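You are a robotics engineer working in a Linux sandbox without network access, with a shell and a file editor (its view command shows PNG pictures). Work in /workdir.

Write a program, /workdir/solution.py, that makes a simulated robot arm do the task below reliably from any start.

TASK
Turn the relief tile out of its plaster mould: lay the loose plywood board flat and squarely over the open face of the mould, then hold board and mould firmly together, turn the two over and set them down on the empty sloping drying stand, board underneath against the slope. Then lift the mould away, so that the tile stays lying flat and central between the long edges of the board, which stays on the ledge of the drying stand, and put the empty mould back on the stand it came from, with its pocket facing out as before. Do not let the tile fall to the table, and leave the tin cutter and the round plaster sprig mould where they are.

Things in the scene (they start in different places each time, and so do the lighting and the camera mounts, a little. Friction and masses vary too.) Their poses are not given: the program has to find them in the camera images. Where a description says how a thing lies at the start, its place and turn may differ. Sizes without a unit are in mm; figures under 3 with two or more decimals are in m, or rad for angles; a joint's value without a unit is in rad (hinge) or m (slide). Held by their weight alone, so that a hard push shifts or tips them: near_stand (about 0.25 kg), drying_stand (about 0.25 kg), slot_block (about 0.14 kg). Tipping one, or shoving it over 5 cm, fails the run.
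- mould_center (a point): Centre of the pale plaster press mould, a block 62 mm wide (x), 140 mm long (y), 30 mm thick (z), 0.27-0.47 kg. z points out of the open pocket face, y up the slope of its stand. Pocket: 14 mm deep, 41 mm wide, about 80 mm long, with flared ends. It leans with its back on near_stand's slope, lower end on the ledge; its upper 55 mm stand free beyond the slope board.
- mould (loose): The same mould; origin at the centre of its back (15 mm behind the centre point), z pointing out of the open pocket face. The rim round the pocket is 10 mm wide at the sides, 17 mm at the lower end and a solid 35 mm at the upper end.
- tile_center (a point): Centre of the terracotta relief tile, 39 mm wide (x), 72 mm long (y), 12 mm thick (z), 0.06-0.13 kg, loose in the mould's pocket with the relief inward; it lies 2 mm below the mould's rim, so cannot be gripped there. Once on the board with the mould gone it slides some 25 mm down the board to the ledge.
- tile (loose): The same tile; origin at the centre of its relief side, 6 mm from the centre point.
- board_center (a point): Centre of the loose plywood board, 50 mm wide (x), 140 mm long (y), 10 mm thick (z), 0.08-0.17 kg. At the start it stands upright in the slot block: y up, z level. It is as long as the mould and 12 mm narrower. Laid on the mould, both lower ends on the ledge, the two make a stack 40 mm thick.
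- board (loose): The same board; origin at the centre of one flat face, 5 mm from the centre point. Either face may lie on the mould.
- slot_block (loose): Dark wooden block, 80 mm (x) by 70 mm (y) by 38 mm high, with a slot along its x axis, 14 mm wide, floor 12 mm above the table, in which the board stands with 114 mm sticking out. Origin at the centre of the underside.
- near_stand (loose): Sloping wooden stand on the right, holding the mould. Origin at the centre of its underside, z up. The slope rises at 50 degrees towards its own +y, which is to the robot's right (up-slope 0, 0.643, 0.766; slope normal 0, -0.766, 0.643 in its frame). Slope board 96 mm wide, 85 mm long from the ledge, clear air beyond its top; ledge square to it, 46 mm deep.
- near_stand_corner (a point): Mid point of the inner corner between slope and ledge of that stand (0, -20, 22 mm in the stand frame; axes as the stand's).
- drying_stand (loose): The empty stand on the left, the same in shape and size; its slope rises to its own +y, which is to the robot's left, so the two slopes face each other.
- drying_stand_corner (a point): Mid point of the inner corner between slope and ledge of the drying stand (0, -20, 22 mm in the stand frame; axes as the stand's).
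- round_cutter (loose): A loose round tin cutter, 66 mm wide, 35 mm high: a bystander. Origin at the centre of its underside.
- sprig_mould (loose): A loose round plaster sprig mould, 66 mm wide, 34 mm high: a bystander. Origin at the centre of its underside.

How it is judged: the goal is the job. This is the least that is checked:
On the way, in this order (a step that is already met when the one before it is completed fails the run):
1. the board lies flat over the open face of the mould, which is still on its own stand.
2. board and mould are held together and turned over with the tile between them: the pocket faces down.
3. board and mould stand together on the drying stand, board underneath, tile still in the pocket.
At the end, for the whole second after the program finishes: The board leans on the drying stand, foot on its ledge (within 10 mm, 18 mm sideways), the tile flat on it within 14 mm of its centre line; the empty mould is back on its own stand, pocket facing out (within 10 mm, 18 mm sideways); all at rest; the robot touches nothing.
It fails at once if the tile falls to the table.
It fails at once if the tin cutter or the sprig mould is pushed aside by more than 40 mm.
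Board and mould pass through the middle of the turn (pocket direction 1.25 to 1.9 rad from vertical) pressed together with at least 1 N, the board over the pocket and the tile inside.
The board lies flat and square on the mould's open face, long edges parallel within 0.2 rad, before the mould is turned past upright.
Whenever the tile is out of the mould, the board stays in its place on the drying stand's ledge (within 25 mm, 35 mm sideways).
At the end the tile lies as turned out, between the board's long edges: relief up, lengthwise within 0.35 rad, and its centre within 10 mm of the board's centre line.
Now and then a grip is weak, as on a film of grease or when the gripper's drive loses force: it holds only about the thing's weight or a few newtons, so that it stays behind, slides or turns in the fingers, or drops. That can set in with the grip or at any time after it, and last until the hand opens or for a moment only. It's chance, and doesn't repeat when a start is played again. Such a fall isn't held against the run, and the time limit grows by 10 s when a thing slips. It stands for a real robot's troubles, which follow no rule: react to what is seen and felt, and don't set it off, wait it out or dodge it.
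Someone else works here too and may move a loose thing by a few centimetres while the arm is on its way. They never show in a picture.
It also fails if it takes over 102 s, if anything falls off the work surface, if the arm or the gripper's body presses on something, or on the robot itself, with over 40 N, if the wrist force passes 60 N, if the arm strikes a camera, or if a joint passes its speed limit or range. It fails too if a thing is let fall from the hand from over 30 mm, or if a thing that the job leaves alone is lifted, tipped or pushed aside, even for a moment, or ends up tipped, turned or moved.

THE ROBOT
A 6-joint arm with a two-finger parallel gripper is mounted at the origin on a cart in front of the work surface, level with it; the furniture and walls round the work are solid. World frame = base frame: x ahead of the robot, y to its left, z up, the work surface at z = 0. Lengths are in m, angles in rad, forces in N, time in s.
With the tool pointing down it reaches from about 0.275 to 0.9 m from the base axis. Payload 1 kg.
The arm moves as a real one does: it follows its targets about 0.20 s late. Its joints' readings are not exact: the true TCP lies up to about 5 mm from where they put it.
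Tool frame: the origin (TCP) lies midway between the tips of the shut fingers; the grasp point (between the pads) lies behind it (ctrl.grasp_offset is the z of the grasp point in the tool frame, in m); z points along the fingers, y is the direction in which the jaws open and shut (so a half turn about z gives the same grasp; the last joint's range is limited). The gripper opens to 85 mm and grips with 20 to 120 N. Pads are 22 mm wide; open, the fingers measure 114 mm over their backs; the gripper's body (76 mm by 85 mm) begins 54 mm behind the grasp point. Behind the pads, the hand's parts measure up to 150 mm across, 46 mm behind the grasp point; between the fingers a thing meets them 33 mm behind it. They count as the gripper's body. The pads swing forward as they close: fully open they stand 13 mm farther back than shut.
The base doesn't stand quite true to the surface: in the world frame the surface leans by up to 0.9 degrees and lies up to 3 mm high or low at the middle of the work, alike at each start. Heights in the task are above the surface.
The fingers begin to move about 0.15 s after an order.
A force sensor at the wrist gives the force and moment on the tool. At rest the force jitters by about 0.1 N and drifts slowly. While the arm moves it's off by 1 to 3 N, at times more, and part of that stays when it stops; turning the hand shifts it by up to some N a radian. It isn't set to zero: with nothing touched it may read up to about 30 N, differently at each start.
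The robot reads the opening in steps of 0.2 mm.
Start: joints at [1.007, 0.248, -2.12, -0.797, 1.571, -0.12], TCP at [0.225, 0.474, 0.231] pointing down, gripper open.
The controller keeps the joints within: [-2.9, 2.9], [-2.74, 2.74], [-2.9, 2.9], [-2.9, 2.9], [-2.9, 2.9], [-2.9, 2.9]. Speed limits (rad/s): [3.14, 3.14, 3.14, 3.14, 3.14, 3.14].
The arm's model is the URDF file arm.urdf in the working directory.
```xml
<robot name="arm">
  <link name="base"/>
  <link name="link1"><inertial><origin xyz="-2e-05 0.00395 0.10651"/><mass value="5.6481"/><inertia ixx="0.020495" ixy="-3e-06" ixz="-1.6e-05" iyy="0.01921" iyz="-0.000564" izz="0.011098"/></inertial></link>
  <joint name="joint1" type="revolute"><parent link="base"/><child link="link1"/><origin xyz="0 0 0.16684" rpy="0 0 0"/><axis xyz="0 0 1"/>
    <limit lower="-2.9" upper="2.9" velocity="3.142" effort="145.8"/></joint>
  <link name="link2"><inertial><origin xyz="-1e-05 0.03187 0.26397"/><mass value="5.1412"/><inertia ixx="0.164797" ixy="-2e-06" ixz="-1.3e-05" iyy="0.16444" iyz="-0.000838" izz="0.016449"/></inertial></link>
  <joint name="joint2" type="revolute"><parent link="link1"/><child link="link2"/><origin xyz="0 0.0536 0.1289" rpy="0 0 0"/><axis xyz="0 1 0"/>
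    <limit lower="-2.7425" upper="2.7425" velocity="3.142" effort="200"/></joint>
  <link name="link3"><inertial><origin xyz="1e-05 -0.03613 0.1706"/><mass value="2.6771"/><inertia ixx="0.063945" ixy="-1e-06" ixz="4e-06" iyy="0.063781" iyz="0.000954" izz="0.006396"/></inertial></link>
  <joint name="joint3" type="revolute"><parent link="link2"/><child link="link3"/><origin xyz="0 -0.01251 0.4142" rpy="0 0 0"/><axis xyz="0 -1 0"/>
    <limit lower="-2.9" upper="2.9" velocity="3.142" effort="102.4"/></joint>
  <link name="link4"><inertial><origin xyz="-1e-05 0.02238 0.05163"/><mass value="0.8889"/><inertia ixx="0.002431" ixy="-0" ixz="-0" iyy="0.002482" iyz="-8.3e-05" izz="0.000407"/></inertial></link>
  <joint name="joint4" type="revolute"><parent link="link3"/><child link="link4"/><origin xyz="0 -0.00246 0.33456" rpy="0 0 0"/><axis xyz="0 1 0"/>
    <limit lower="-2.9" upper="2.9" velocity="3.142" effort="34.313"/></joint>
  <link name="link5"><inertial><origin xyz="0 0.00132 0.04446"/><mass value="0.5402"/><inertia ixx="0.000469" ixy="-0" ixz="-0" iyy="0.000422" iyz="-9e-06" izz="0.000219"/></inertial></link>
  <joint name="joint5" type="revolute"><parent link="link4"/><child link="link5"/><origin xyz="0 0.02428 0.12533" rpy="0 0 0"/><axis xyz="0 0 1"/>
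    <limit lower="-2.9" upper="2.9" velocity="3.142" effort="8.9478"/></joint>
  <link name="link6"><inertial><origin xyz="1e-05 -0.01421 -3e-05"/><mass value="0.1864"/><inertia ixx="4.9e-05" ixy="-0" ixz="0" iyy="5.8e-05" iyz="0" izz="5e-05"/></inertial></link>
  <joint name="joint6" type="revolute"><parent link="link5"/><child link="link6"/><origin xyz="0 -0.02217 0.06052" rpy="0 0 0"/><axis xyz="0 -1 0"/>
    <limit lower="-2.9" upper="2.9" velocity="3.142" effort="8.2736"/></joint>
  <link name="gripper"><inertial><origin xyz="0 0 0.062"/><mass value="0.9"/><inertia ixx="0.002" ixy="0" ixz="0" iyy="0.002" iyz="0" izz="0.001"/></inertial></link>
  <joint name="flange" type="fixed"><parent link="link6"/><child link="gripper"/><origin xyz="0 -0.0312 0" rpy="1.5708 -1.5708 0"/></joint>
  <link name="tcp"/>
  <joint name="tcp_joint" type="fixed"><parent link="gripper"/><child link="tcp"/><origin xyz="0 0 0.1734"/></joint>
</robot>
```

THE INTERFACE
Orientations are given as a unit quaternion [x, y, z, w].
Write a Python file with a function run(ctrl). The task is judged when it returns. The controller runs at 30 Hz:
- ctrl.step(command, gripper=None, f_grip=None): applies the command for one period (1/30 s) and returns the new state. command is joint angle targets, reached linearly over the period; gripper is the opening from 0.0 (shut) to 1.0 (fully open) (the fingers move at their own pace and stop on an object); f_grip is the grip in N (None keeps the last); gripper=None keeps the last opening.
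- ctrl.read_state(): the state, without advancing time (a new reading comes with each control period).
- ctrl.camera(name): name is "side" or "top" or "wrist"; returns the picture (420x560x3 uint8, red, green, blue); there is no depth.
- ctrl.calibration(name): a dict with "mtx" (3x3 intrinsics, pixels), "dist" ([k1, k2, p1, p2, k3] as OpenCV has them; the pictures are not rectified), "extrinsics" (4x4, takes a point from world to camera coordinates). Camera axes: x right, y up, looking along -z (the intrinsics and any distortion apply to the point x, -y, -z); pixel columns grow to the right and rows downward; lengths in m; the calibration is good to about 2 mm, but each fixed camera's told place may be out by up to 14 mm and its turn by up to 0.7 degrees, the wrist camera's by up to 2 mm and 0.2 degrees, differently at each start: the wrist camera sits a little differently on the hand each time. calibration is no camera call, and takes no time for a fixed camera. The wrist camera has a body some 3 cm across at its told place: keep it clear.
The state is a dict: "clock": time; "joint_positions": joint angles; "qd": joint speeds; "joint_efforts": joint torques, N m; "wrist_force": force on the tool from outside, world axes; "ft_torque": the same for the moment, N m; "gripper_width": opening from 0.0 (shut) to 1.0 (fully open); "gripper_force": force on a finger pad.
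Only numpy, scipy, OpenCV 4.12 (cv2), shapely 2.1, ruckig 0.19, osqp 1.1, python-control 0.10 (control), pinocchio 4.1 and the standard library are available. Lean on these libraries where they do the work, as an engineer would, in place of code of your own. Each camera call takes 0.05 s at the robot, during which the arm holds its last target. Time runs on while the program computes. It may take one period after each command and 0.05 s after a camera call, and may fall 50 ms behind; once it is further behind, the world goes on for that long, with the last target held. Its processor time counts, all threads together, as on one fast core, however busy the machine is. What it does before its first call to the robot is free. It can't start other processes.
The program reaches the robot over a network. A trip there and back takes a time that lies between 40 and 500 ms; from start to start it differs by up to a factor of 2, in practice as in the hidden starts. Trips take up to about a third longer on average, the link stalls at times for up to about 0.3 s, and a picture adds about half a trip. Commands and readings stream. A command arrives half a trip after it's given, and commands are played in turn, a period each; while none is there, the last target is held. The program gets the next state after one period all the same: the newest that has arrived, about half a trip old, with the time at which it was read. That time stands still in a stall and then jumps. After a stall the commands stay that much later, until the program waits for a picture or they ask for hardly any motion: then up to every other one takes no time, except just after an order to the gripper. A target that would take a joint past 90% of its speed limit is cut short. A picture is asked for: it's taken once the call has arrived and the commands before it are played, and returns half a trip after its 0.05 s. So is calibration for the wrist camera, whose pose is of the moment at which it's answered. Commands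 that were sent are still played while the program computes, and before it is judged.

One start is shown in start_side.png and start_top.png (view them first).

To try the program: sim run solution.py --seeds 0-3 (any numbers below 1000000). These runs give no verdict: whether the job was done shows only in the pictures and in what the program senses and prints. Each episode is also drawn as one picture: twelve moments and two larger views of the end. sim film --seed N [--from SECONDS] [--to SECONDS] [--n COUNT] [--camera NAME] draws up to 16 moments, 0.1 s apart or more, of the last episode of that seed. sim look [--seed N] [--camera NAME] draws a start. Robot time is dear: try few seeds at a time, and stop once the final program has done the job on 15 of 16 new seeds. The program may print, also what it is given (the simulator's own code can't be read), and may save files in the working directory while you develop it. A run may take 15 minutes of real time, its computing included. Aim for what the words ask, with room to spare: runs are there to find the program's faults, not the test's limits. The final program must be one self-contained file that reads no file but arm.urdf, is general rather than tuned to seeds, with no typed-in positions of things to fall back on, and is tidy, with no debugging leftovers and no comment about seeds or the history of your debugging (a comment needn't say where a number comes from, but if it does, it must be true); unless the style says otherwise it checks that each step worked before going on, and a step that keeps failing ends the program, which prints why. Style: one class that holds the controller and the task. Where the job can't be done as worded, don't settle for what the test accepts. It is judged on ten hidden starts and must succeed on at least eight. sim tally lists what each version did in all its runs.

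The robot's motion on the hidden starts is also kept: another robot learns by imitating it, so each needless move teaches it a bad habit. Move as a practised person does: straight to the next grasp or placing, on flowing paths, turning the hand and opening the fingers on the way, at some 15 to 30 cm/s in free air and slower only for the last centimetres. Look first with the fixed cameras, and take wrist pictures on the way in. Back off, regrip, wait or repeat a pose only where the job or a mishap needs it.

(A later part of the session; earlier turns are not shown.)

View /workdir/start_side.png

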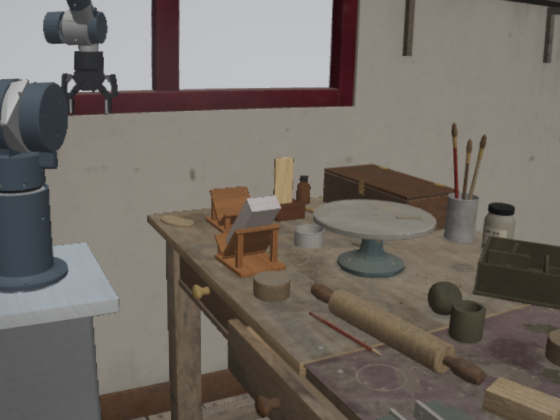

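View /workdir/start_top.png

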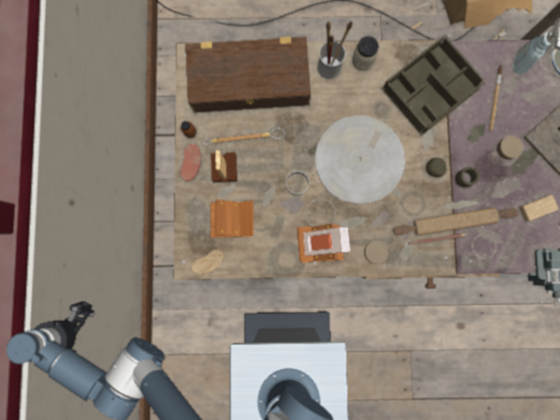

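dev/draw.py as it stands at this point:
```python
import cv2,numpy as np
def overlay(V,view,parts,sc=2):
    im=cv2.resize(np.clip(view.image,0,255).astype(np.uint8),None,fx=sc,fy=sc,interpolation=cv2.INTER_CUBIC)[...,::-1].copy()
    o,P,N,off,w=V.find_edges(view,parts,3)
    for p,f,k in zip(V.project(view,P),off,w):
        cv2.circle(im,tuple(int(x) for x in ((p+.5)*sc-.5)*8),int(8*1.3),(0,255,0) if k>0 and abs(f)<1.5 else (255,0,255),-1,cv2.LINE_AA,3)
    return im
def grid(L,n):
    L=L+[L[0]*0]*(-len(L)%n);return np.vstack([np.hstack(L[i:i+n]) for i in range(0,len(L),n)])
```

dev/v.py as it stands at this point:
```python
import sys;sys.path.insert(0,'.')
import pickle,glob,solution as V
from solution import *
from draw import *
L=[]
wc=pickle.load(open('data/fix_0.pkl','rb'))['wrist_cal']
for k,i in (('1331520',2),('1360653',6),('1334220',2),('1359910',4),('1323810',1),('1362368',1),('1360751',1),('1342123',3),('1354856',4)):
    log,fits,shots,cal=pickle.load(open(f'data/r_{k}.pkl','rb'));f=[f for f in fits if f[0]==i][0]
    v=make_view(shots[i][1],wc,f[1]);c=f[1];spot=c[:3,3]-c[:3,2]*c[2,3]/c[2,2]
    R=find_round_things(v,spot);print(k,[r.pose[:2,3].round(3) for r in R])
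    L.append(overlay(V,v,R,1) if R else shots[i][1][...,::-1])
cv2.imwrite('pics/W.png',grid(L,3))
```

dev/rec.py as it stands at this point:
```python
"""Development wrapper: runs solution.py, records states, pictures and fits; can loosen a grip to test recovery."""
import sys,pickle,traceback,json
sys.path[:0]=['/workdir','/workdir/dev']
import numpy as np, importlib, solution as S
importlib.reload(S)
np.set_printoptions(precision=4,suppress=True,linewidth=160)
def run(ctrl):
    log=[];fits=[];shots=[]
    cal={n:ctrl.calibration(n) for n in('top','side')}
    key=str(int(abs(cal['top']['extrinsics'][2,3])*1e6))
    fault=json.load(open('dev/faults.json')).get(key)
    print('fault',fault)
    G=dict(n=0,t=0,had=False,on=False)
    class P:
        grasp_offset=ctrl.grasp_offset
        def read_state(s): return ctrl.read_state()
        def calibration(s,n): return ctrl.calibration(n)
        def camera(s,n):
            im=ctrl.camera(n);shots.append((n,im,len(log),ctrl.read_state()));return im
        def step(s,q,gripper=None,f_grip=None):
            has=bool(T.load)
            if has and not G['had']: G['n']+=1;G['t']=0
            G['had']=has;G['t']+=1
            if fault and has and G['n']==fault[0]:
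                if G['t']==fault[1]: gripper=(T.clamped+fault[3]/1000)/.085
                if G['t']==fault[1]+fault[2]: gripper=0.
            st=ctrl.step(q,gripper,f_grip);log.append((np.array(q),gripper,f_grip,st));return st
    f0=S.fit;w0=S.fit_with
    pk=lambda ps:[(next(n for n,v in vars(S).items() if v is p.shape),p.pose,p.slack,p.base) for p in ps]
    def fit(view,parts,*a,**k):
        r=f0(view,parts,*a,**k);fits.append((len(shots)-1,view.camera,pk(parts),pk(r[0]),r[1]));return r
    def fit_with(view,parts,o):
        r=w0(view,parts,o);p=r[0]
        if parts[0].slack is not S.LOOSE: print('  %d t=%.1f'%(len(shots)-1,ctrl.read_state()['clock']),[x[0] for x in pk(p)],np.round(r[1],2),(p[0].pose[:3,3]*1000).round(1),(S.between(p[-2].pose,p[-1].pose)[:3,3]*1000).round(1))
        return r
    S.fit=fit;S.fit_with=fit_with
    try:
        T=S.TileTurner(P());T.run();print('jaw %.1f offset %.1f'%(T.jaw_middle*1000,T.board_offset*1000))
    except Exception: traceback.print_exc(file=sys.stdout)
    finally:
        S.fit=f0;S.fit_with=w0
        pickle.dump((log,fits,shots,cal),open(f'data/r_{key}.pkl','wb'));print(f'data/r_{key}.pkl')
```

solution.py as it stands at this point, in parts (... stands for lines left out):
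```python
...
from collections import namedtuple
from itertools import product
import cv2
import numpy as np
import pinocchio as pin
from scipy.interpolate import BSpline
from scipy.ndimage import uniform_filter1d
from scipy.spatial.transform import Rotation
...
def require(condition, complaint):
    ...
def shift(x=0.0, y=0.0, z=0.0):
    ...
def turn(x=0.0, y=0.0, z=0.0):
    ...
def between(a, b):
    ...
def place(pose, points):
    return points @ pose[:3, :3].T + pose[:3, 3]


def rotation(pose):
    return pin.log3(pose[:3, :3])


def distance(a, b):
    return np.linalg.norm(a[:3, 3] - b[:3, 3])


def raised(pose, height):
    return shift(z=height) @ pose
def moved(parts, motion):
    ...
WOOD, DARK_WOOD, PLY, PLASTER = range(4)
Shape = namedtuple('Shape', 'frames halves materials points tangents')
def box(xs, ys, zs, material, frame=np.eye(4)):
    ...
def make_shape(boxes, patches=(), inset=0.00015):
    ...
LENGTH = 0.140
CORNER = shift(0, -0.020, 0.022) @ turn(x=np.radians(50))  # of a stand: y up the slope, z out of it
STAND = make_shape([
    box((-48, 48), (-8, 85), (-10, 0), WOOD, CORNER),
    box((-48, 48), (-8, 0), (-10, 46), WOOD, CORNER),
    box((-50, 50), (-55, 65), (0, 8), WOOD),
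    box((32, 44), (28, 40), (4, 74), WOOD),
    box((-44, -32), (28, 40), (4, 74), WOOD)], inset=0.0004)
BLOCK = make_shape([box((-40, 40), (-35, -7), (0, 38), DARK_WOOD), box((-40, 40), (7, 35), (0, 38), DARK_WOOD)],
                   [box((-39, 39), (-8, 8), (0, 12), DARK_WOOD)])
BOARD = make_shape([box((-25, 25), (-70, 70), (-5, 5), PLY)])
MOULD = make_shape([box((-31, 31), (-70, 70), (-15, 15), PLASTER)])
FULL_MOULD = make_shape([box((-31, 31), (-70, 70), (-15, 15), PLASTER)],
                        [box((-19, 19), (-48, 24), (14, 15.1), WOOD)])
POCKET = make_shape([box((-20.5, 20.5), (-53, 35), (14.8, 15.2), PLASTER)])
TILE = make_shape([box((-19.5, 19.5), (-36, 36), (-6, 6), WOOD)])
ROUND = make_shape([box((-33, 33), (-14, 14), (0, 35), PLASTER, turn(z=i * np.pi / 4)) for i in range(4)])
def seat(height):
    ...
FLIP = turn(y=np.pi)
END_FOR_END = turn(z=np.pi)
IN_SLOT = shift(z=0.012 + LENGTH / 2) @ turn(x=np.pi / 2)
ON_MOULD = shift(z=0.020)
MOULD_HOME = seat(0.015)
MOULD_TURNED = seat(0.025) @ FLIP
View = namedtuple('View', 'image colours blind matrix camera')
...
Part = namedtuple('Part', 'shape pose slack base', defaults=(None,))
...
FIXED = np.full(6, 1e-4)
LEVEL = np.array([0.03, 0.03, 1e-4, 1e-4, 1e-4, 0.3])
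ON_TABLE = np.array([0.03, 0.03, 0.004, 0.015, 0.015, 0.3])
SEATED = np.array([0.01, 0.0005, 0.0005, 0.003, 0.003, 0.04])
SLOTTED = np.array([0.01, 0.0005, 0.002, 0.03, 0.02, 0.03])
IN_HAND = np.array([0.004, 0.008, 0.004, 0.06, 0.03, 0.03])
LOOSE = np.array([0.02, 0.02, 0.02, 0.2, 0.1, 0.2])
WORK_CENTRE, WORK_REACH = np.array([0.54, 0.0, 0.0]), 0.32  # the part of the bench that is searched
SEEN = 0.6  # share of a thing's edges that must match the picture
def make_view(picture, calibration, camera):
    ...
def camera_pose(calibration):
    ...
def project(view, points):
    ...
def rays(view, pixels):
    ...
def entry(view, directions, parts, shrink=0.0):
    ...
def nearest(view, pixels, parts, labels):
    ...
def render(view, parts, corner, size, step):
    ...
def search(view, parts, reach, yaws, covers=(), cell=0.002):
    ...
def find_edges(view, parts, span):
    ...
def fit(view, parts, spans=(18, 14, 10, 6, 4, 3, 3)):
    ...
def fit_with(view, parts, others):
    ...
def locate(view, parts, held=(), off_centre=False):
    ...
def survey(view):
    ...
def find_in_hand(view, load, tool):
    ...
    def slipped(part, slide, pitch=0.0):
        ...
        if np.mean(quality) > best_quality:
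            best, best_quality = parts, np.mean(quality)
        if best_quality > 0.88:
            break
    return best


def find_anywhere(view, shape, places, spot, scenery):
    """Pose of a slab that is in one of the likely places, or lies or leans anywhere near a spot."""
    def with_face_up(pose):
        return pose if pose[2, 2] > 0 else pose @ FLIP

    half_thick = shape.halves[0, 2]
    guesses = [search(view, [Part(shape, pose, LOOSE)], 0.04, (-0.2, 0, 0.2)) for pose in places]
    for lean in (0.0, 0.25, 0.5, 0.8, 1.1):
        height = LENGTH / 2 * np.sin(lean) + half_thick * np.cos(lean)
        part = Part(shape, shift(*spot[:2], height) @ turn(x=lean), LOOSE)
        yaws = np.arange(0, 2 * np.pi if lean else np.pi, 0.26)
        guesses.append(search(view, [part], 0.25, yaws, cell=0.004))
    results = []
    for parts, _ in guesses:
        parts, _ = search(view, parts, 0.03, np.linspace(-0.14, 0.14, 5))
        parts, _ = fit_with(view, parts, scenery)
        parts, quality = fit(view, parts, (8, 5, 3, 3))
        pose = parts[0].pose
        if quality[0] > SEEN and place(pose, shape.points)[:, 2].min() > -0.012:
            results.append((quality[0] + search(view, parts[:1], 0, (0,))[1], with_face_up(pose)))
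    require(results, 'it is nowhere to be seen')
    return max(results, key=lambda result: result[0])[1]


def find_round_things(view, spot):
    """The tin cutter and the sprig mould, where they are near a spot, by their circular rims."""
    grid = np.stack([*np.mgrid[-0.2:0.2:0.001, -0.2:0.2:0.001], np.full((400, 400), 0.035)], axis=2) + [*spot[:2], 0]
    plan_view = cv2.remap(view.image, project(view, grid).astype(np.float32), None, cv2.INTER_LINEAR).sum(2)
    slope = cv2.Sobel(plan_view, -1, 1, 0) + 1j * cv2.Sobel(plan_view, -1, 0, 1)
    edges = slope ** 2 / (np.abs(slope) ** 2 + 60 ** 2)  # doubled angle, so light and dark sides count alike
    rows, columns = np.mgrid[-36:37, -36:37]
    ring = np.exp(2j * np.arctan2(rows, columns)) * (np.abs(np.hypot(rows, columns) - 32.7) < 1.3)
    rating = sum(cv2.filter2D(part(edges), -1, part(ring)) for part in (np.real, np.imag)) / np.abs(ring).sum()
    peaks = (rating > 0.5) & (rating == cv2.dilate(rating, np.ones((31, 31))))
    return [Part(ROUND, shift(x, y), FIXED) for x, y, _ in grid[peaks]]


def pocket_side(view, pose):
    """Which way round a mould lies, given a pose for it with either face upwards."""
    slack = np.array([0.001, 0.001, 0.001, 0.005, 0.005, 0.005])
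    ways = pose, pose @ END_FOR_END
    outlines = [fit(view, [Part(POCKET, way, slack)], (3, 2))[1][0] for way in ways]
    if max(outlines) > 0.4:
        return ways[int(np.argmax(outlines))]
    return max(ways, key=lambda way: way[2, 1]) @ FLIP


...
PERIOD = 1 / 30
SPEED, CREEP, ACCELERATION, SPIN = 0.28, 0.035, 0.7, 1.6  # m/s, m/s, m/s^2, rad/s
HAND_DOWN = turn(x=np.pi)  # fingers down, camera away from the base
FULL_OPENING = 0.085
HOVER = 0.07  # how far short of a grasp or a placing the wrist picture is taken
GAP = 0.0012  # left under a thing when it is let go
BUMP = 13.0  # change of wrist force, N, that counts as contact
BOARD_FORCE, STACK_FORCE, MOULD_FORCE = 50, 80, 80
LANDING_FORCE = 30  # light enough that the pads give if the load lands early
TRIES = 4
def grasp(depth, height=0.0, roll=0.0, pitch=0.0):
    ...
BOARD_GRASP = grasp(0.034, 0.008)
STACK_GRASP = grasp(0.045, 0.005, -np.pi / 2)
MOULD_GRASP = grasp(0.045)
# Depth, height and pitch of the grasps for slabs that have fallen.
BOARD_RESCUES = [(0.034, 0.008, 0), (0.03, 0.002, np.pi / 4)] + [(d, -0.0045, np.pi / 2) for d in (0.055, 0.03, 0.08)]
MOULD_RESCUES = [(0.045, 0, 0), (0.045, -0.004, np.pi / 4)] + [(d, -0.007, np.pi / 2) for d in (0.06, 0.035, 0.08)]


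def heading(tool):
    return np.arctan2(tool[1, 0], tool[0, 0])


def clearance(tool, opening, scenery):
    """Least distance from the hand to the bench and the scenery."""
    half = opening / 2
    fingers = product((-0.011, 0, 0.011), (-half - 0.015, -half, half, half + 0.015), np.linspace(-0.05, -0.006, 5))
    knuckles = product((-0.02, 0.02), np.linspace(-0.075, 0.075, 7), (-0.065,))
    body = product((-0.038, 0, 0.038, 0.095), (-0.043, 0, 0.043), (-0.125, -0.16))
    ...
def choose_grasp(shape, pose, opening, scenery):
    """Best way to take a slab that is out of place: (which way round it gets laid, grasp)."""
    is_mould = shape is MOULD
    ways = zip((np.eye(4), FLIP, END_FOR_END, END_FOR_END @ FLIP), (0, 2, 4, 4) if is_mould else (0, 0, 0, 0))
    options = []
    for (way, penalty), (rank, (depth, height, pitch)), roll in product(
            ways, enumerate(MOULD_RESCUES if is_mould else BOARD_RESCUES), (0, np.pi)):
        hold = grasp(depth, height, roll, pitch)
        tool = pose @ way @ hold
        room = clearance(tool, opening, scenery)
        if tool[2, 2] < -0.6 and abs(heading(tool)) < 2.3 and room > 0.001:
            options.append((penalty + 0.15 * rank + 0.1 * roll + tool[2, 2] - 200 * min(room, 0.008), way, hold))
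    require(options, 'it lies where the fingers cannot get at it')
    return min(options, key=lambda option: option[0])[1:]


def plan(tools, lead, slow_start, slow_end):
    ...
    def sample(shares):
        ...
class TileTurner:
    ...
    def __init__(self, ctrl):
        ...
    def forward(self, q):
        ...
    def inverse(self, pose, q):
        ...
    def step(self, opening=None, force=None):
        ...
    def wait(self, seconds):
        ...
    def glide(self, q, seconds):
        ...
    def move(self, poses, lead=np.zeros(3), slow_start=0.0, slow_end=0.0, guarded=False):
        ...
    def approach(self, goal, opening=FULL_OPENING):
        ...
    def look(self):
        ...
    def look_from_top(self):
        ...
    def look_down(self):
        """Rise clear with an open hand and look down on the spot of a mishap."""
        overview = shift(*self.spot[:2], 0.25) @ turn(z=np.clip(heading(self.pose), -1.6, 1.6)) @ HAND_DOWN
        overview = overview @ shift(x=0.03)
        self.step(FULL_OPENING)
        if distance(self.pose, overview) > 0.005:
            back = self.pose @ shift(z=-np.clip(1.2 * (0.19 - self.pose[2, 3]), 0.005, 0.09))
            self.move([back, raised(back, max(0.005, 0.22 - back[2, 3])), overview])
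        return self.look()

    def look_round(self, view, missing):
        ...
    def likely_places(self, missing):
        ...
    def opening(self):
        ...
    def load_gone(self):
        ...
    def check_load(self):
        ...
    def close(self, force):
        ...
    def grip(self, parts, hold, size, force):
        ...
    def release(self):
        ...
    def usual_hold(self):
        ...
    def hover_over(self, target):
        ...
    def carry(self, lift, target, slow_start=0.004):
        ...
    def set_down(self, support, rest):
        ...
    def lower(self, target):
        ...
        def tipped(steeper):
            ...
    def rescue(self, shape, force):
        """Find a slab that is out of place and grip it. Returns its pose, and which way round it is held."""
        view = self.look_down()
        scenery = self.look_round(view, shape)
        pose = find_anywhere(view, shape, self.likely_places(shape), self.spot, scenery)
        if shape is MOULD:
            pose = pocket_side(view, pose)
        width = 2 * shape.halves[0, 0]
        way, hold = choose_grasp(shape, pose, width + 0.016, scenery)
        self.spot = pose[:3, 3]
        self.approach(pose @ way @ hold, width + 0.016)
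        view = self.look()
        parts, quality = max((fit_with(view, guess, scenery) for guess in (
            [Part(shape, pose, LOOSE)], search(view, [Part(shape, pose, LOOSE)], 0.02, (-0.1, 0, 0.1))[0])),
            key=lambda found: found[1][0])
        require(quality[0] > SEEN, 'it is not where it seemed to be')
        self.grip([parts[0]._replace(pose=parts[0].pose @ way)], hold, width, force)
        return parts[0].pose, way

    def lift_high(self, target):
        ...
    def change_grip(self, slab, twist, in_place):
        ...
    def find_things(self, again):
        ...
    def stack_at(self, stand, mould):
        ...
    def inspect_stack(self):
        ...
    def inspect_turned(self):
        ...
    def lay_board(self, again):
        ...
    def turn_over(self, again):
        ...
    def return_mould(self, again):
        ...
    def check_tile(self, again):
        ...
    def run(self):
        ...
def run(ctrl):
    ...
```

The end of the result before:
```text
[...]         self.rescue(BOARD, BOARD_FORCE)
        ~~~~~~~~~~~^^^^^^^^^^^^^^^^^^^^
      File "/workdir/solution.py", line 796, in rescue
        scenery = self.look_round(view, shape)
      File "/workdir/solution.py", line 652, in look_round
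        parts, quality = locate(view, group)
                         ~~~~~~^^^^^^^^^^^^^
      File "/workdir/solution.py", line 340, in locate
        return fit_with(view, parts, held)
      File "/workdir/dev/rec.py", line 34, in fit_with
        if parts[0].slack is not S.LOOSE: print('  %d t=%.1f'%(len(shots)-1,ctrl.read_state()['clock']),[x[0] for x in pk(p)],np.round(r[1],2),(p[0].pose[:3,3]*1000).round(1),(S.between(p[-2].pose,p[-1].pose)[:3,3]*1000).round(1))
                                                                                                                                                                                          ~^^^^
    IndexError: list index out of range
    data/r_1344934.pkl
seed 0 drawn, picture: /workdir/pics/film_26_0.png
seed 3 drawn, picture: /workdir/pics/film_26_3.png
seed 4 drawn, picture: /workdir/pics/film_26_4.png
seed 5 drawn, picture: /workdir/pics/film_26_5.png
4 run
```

```bash
cd /workdir; sed -i 's/S.between(p\[-2\].pose/S.between(p[max(-2,-len(p))].pose/' dev/rec.py
cat > dev/resc.py <<'E'
import sys;sys.path.insert(0,'.')
import pickle,time,solution as V
from solution import *
from draw import *
np.set_printoptions(precision=3,suppress=True,linewidth=200)
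d=pickle.load(open('data/fix_0.pkl','rb'));wc=d['wrist_cal']
class C:
    def read_state(s): return d['state']
    def calibration(s,n): return wc
L=[]
for a in sys.argv[1:]:
    k,i,n=a.split(':');i=int(i);shape=getattr(V,n)
    log,fits,shots,cal=pickle.load(open(f'data/r_{k}.pkl','rb'))
    T=TileTurner(C());T.near,T.dry,T.block=[f[3][0][1] for f in fits[:3]]
    for f in fits[3:]:
        if f[0]<i and f[3][0][0] in('STAND','BLOCK') and f[4][0]>.6:
            P=f[3][0][1]
            if f[3][0][0]=='BLOCK': T.block=P
            elif P[0,0]<0: T.near=P
            else: T.dry=P
    T.mould=T.near@MOULD_HOME
    tool=T.forward(shots[i][3]['joint_positions']);T.spot=(tool@shift(-.03))[:3,3]
    v=make_view(shots[i][1],wc,tool@T.hand_eye);t=time.time()
    sc=T.look_round(v,shape)
    try:
        p=find_anywhere(v,shape,T.likely_places(shape),T.spot,sc)
        if shape is MOULD:p=pocket_side(v,p)
        sc2=sc+[Part(shape,p,LOOSE)];print(a,'\n',p[:3],time.time()-t)
        way,hold=choose_grasp(shape,p,2*shape.halves[0,0]+.016,sc);print(np.diag(way),hold[:3,3],hold[:3,2],clearance(p@way@hold,2*shape.halves[0,0]+.016,sc))
    except RuntimeError as e: print(a,e)
    L.append(overlay(V,v,sc2,1.6));sc2=sc
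cv2.imwrite('pics/W.png',grid(L,2))
E
mkdir -p data/keep; cp data/r_{1331520,1360653,1312753,1344934}.pkl data/keep/
OMP_NUM_THREADS=1 python dev/resc.py 1331520:2:BOARD 1360653:7:MOULD 1312753:6:MOULD 1344934:3:BOARD || OMP_NUM_THREADS=1 python dev/resc.py 1331520:2:BOARD 1360653:6:MOULD 1312753:6:MOULD 1344934:3:BOARD
```

View /workdir/pics/W.png

```text
1331520:2:BOARD 
 [[-0.707 -0.707 -0.016  0.561]
 [ 0.707 -0.707  0.006  0.022]
 [-0.016 -0.007  1.     0.01 ]] 2.872492551803589
[-1. -1.  1.  1.] [ 0.     0.015 -0.004] [ 0. -0. -1.] 0.011876299940880825
1360653:7:MOULD 
 [[ 0.986 -0.167 -0.002  0.447]
 [-0.129 -0.752 -0.647  0.015]
 [ 0.107  0.638 -0.763  0.076]] 2.550260305404663
[1. 1. 1. 1.] [0.    0.025 0.   ] [ 0. -1.  0.] 0.00425578806428495
1312753:6:MOULD 
 [[ 0.986 -0.129 -0.107  0.467]
 [-0.166 -0.832 -0.529  0.068]
 [-0.021  0.539 -0.842  0.045]] 2.2376956939697266
[-1.  1. -1.  1.] [ 0.     0.025 -0.004] [ 0.    -0.707 -0.707] 0.009479652643904473
1344934:3:BOARD 
 [[-0.991 -0.089  0.095  0.425]
 [ 0.13  -0.635  0.761 -0.069]
 [-0.008  0.767  0.642  0.099]] 2.74503755569458
[-1. -1.  1.  1.] [ 0.     0.015 -0.004] [ 0. -0. -1.] 0.005379205020051583
```

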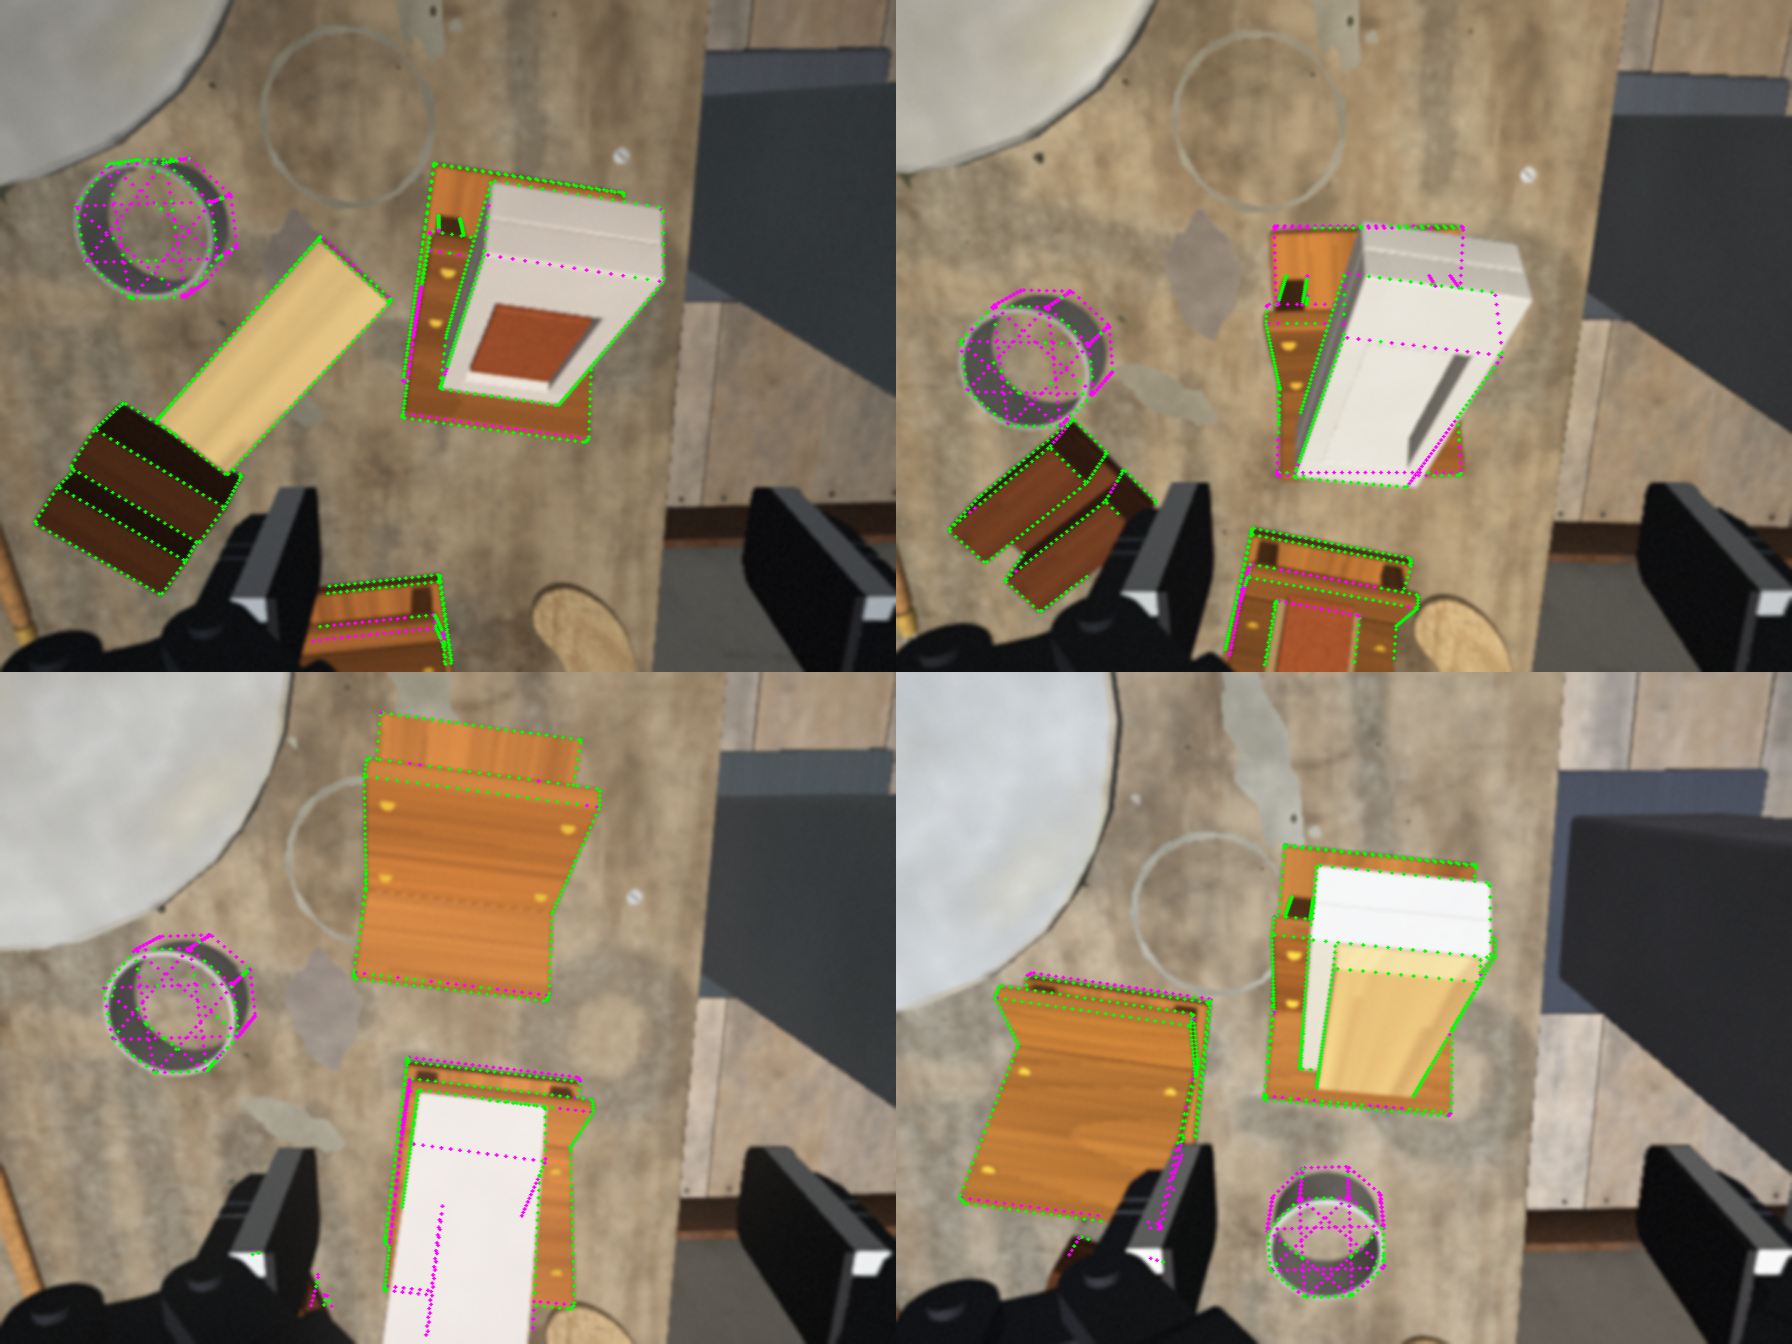

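```bash
cd /workdir; python - <<'E'
s=open('dev/vision.py').read()
a=s.index("def find_anywhere");b=s.index("def find_round_things")
s=s[:a]+'''def find_anywhere(view, shape, places, spot, scenery):
    """Pose, face upwards, and edge match of a slab in one of the likely places or anywhere near a spot."""
    def leaning(centre, yaw, lean, lift):
        height = LENGTH / 2 * np.sin(abs(lean)) + shape.halves[0, 2] * np.cos(lean) + lift
        ray = centre - view.camera[:3, 3]
        centre = centre + ray * (height - centre[2]) / ray[2]
        return [Part(shape, shift(*centre) @ turn(z=yaw) @ turn(x=lean), LOOSE)]

    guesses = [search(view, [Part(shape, pose, LOOSE)], 0.04, (-0.2, 0, 0.2)) for pose in places]
    rough = [search(view, leaning(spot, 0, lean, 0), 0.25, np.arange(0, np.pi, 0.26), cell=0.004)
             for lean in (-0.8, 0, 0.8)]
    pose = max(guesses + rough, key=lambda found: found[1])[0][0].pose
    guesses += [search(view, leaning(pose[:3, 3], heading(pose), lean, lift), 0.03, (-0.3, -0.15, 0, 0.15, 0.3), cell=0.003)
                for lean, lift in product(np.linspace(-1.2, 1.2, 9), (0, 0.025, 0.05))]
    guesses = guesses[:len(places)] + sorted(guesses[len(places):] + rough, key=lambda found: -found[1])[:8]
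    results = []
    for parts, _ in guesses:
        parts, _ = fit_with(view, search(view, parts, 0.01, (-0.06, 0, 0.06))[0], scenery)
        parts, quality = fit(view, parts, (10, 6, 4, 3))
        pose = parts[0].pose
        if place(pose, shape.points)[:, 2].min() > -0.012:
            rating = quality[0] + search(view, parts[:1], 0, (0,))[1]
            results.append((rating, pose if pose[2, 2] > 0 else pose @ FLIP, quality[0]))
    require(results, 'it is nowhere to be seen')
    return max(results, key=lambda result: result[0])[1:]


'''+s[b:]
s=s.replace('''    if max(outlines) > 0.4:
        return ways[int(np.argmax(outlines))]
    return max(ways, key=lambda way: way[2, 1]) @ FLIP''','''    way = ways[int(outlines[1] - outlines[0] > pose[2, 1])]  # in doubt, the higher end is the upper one
    return way if max(outlines) > 0.15 else way @ FLIP''')
s=s.replace('''def distance(a, b)''','''def heading(pose):
    return np.arctan2(pose[1, 0], pose[0, 0])


def distance(a, b)''')
open('dev/vision.py','w').write(s)
s=open('dev/task.py').read()
def rep(a,b):
    global s
    assert a in s,a
    s=s.replace(a,b)
rep('''def heading(tool):
    return np.arctan2(tool[1, 0], tool[0, 0])


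''','')
rep('''        overview = shift(*self.spot[:2], 0.25) @ turn(z=np.clip(heading(self.pose), -1.6, 1.6)) @ HAND_DOWN
        overview = overview @ shift(x=0.03)
''','''        overview = shift(*self.spot[:2], 0.27) @ HAND_DOWN
''')
rep('''        pose = find_anywhere(view, shape, self.likely_places(shape), self.spot, scenery)
''','''        pose, quality = find_anywhere(view, shape, self.likely_places(shape), self.spot, scenery)
        self.spot = WORK_CENTRE + np.clip(pose[:3, 3] - WORK_CENTRE, -WORK_REACH / 2, WORK_REACH / 2)
        require(quality > SEEN, 'it is not to be seen clearly')
''')
rep('''        self.spot = pose[:3, 3]
        self.approach(pose @ way''','''        self.approach(pose @ way''')
rep("penalty + 0.15 * rank + 0.1 * roll + tool[2, 2] - 200 * min(room, 0.008)","penalty + 0.1 * rank + 0.6 * pitch + 0.1 * roll + tool[2, 2] - 100 * min(room, 0.008)")
open('dev/task.py','w').write(s)
s=open('dev/resc.py').read()
s=s.replace("p=find_anywhere(v,shape,T.likely_places(shape),T.spot,sc)","p,q=find_anywhere(v,shape,T.likely_places(shape),T.spot,sc);print(q)").replace("data/r_","data/keep/r_")
open('dev/resc.py','w').write(s)
E
cat dev/vision.py dev/task.py > solution.py;OMP_NUM_THREADS=1 python dev/resc.py 1331520:2:BOARD 1360653:7:MOULD 1312753:6:MOULD 1344934:3:BOARD
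```

View /workdir/pics/W.png

```text
0.9515235457063712
1331520:2:BOARD 
 [[-0.707 -0.707 -0.015  0.561]
 [ 0.707 -0.707  0.006  0.022]
 [-0.015 -0.007  1.     0.01 ]] 3.204042673110962
[-1. -1.  1.  1.] [ 0.     0.015 -0.004] [ 0. -0. -1.] 0.011864223278891743
0.9875583203732504
1360653:7:MOULD 
 [[-0.98  -0.199 -0.027  0.443]
 [ 0.153 -0.829  0.539 -0.003]
 [-0.13   0.523  0.842  0.094]] 2.6558454036712646
[1. 1. 1. 1.] [ 0.     0.025 -0.004] [ 0.    -0.707 -0.707] 0.01617167312550258
0.817283950617284
1312753:6:MOULD 
 [[ 0.986 -0.122 -0.111  0.467]
 [-0.164 -0.805 -0.571  0.066]
 [-0.019  0.581 -0.814  0.042]] 2.6564416885375977
[-1.  1. -1.  1.] [ 0.     0.025 -0.004] [ 0.    -0.707 -0.707] 0.008731860282328845
0.9875621890547264
1344934:3:BOARD 
 [[-0.991 -0.09   0.094  0.425]
 [ 0.13  -0.636  0.761 -0.069]
 [-0.008  0.767  0.642  0.099]] 2.999303102493286
[1. 1. 1. 1.] [0.    0.04  0.002] [ 0.    -0.707 -0.707] 0.002324182340844673
```

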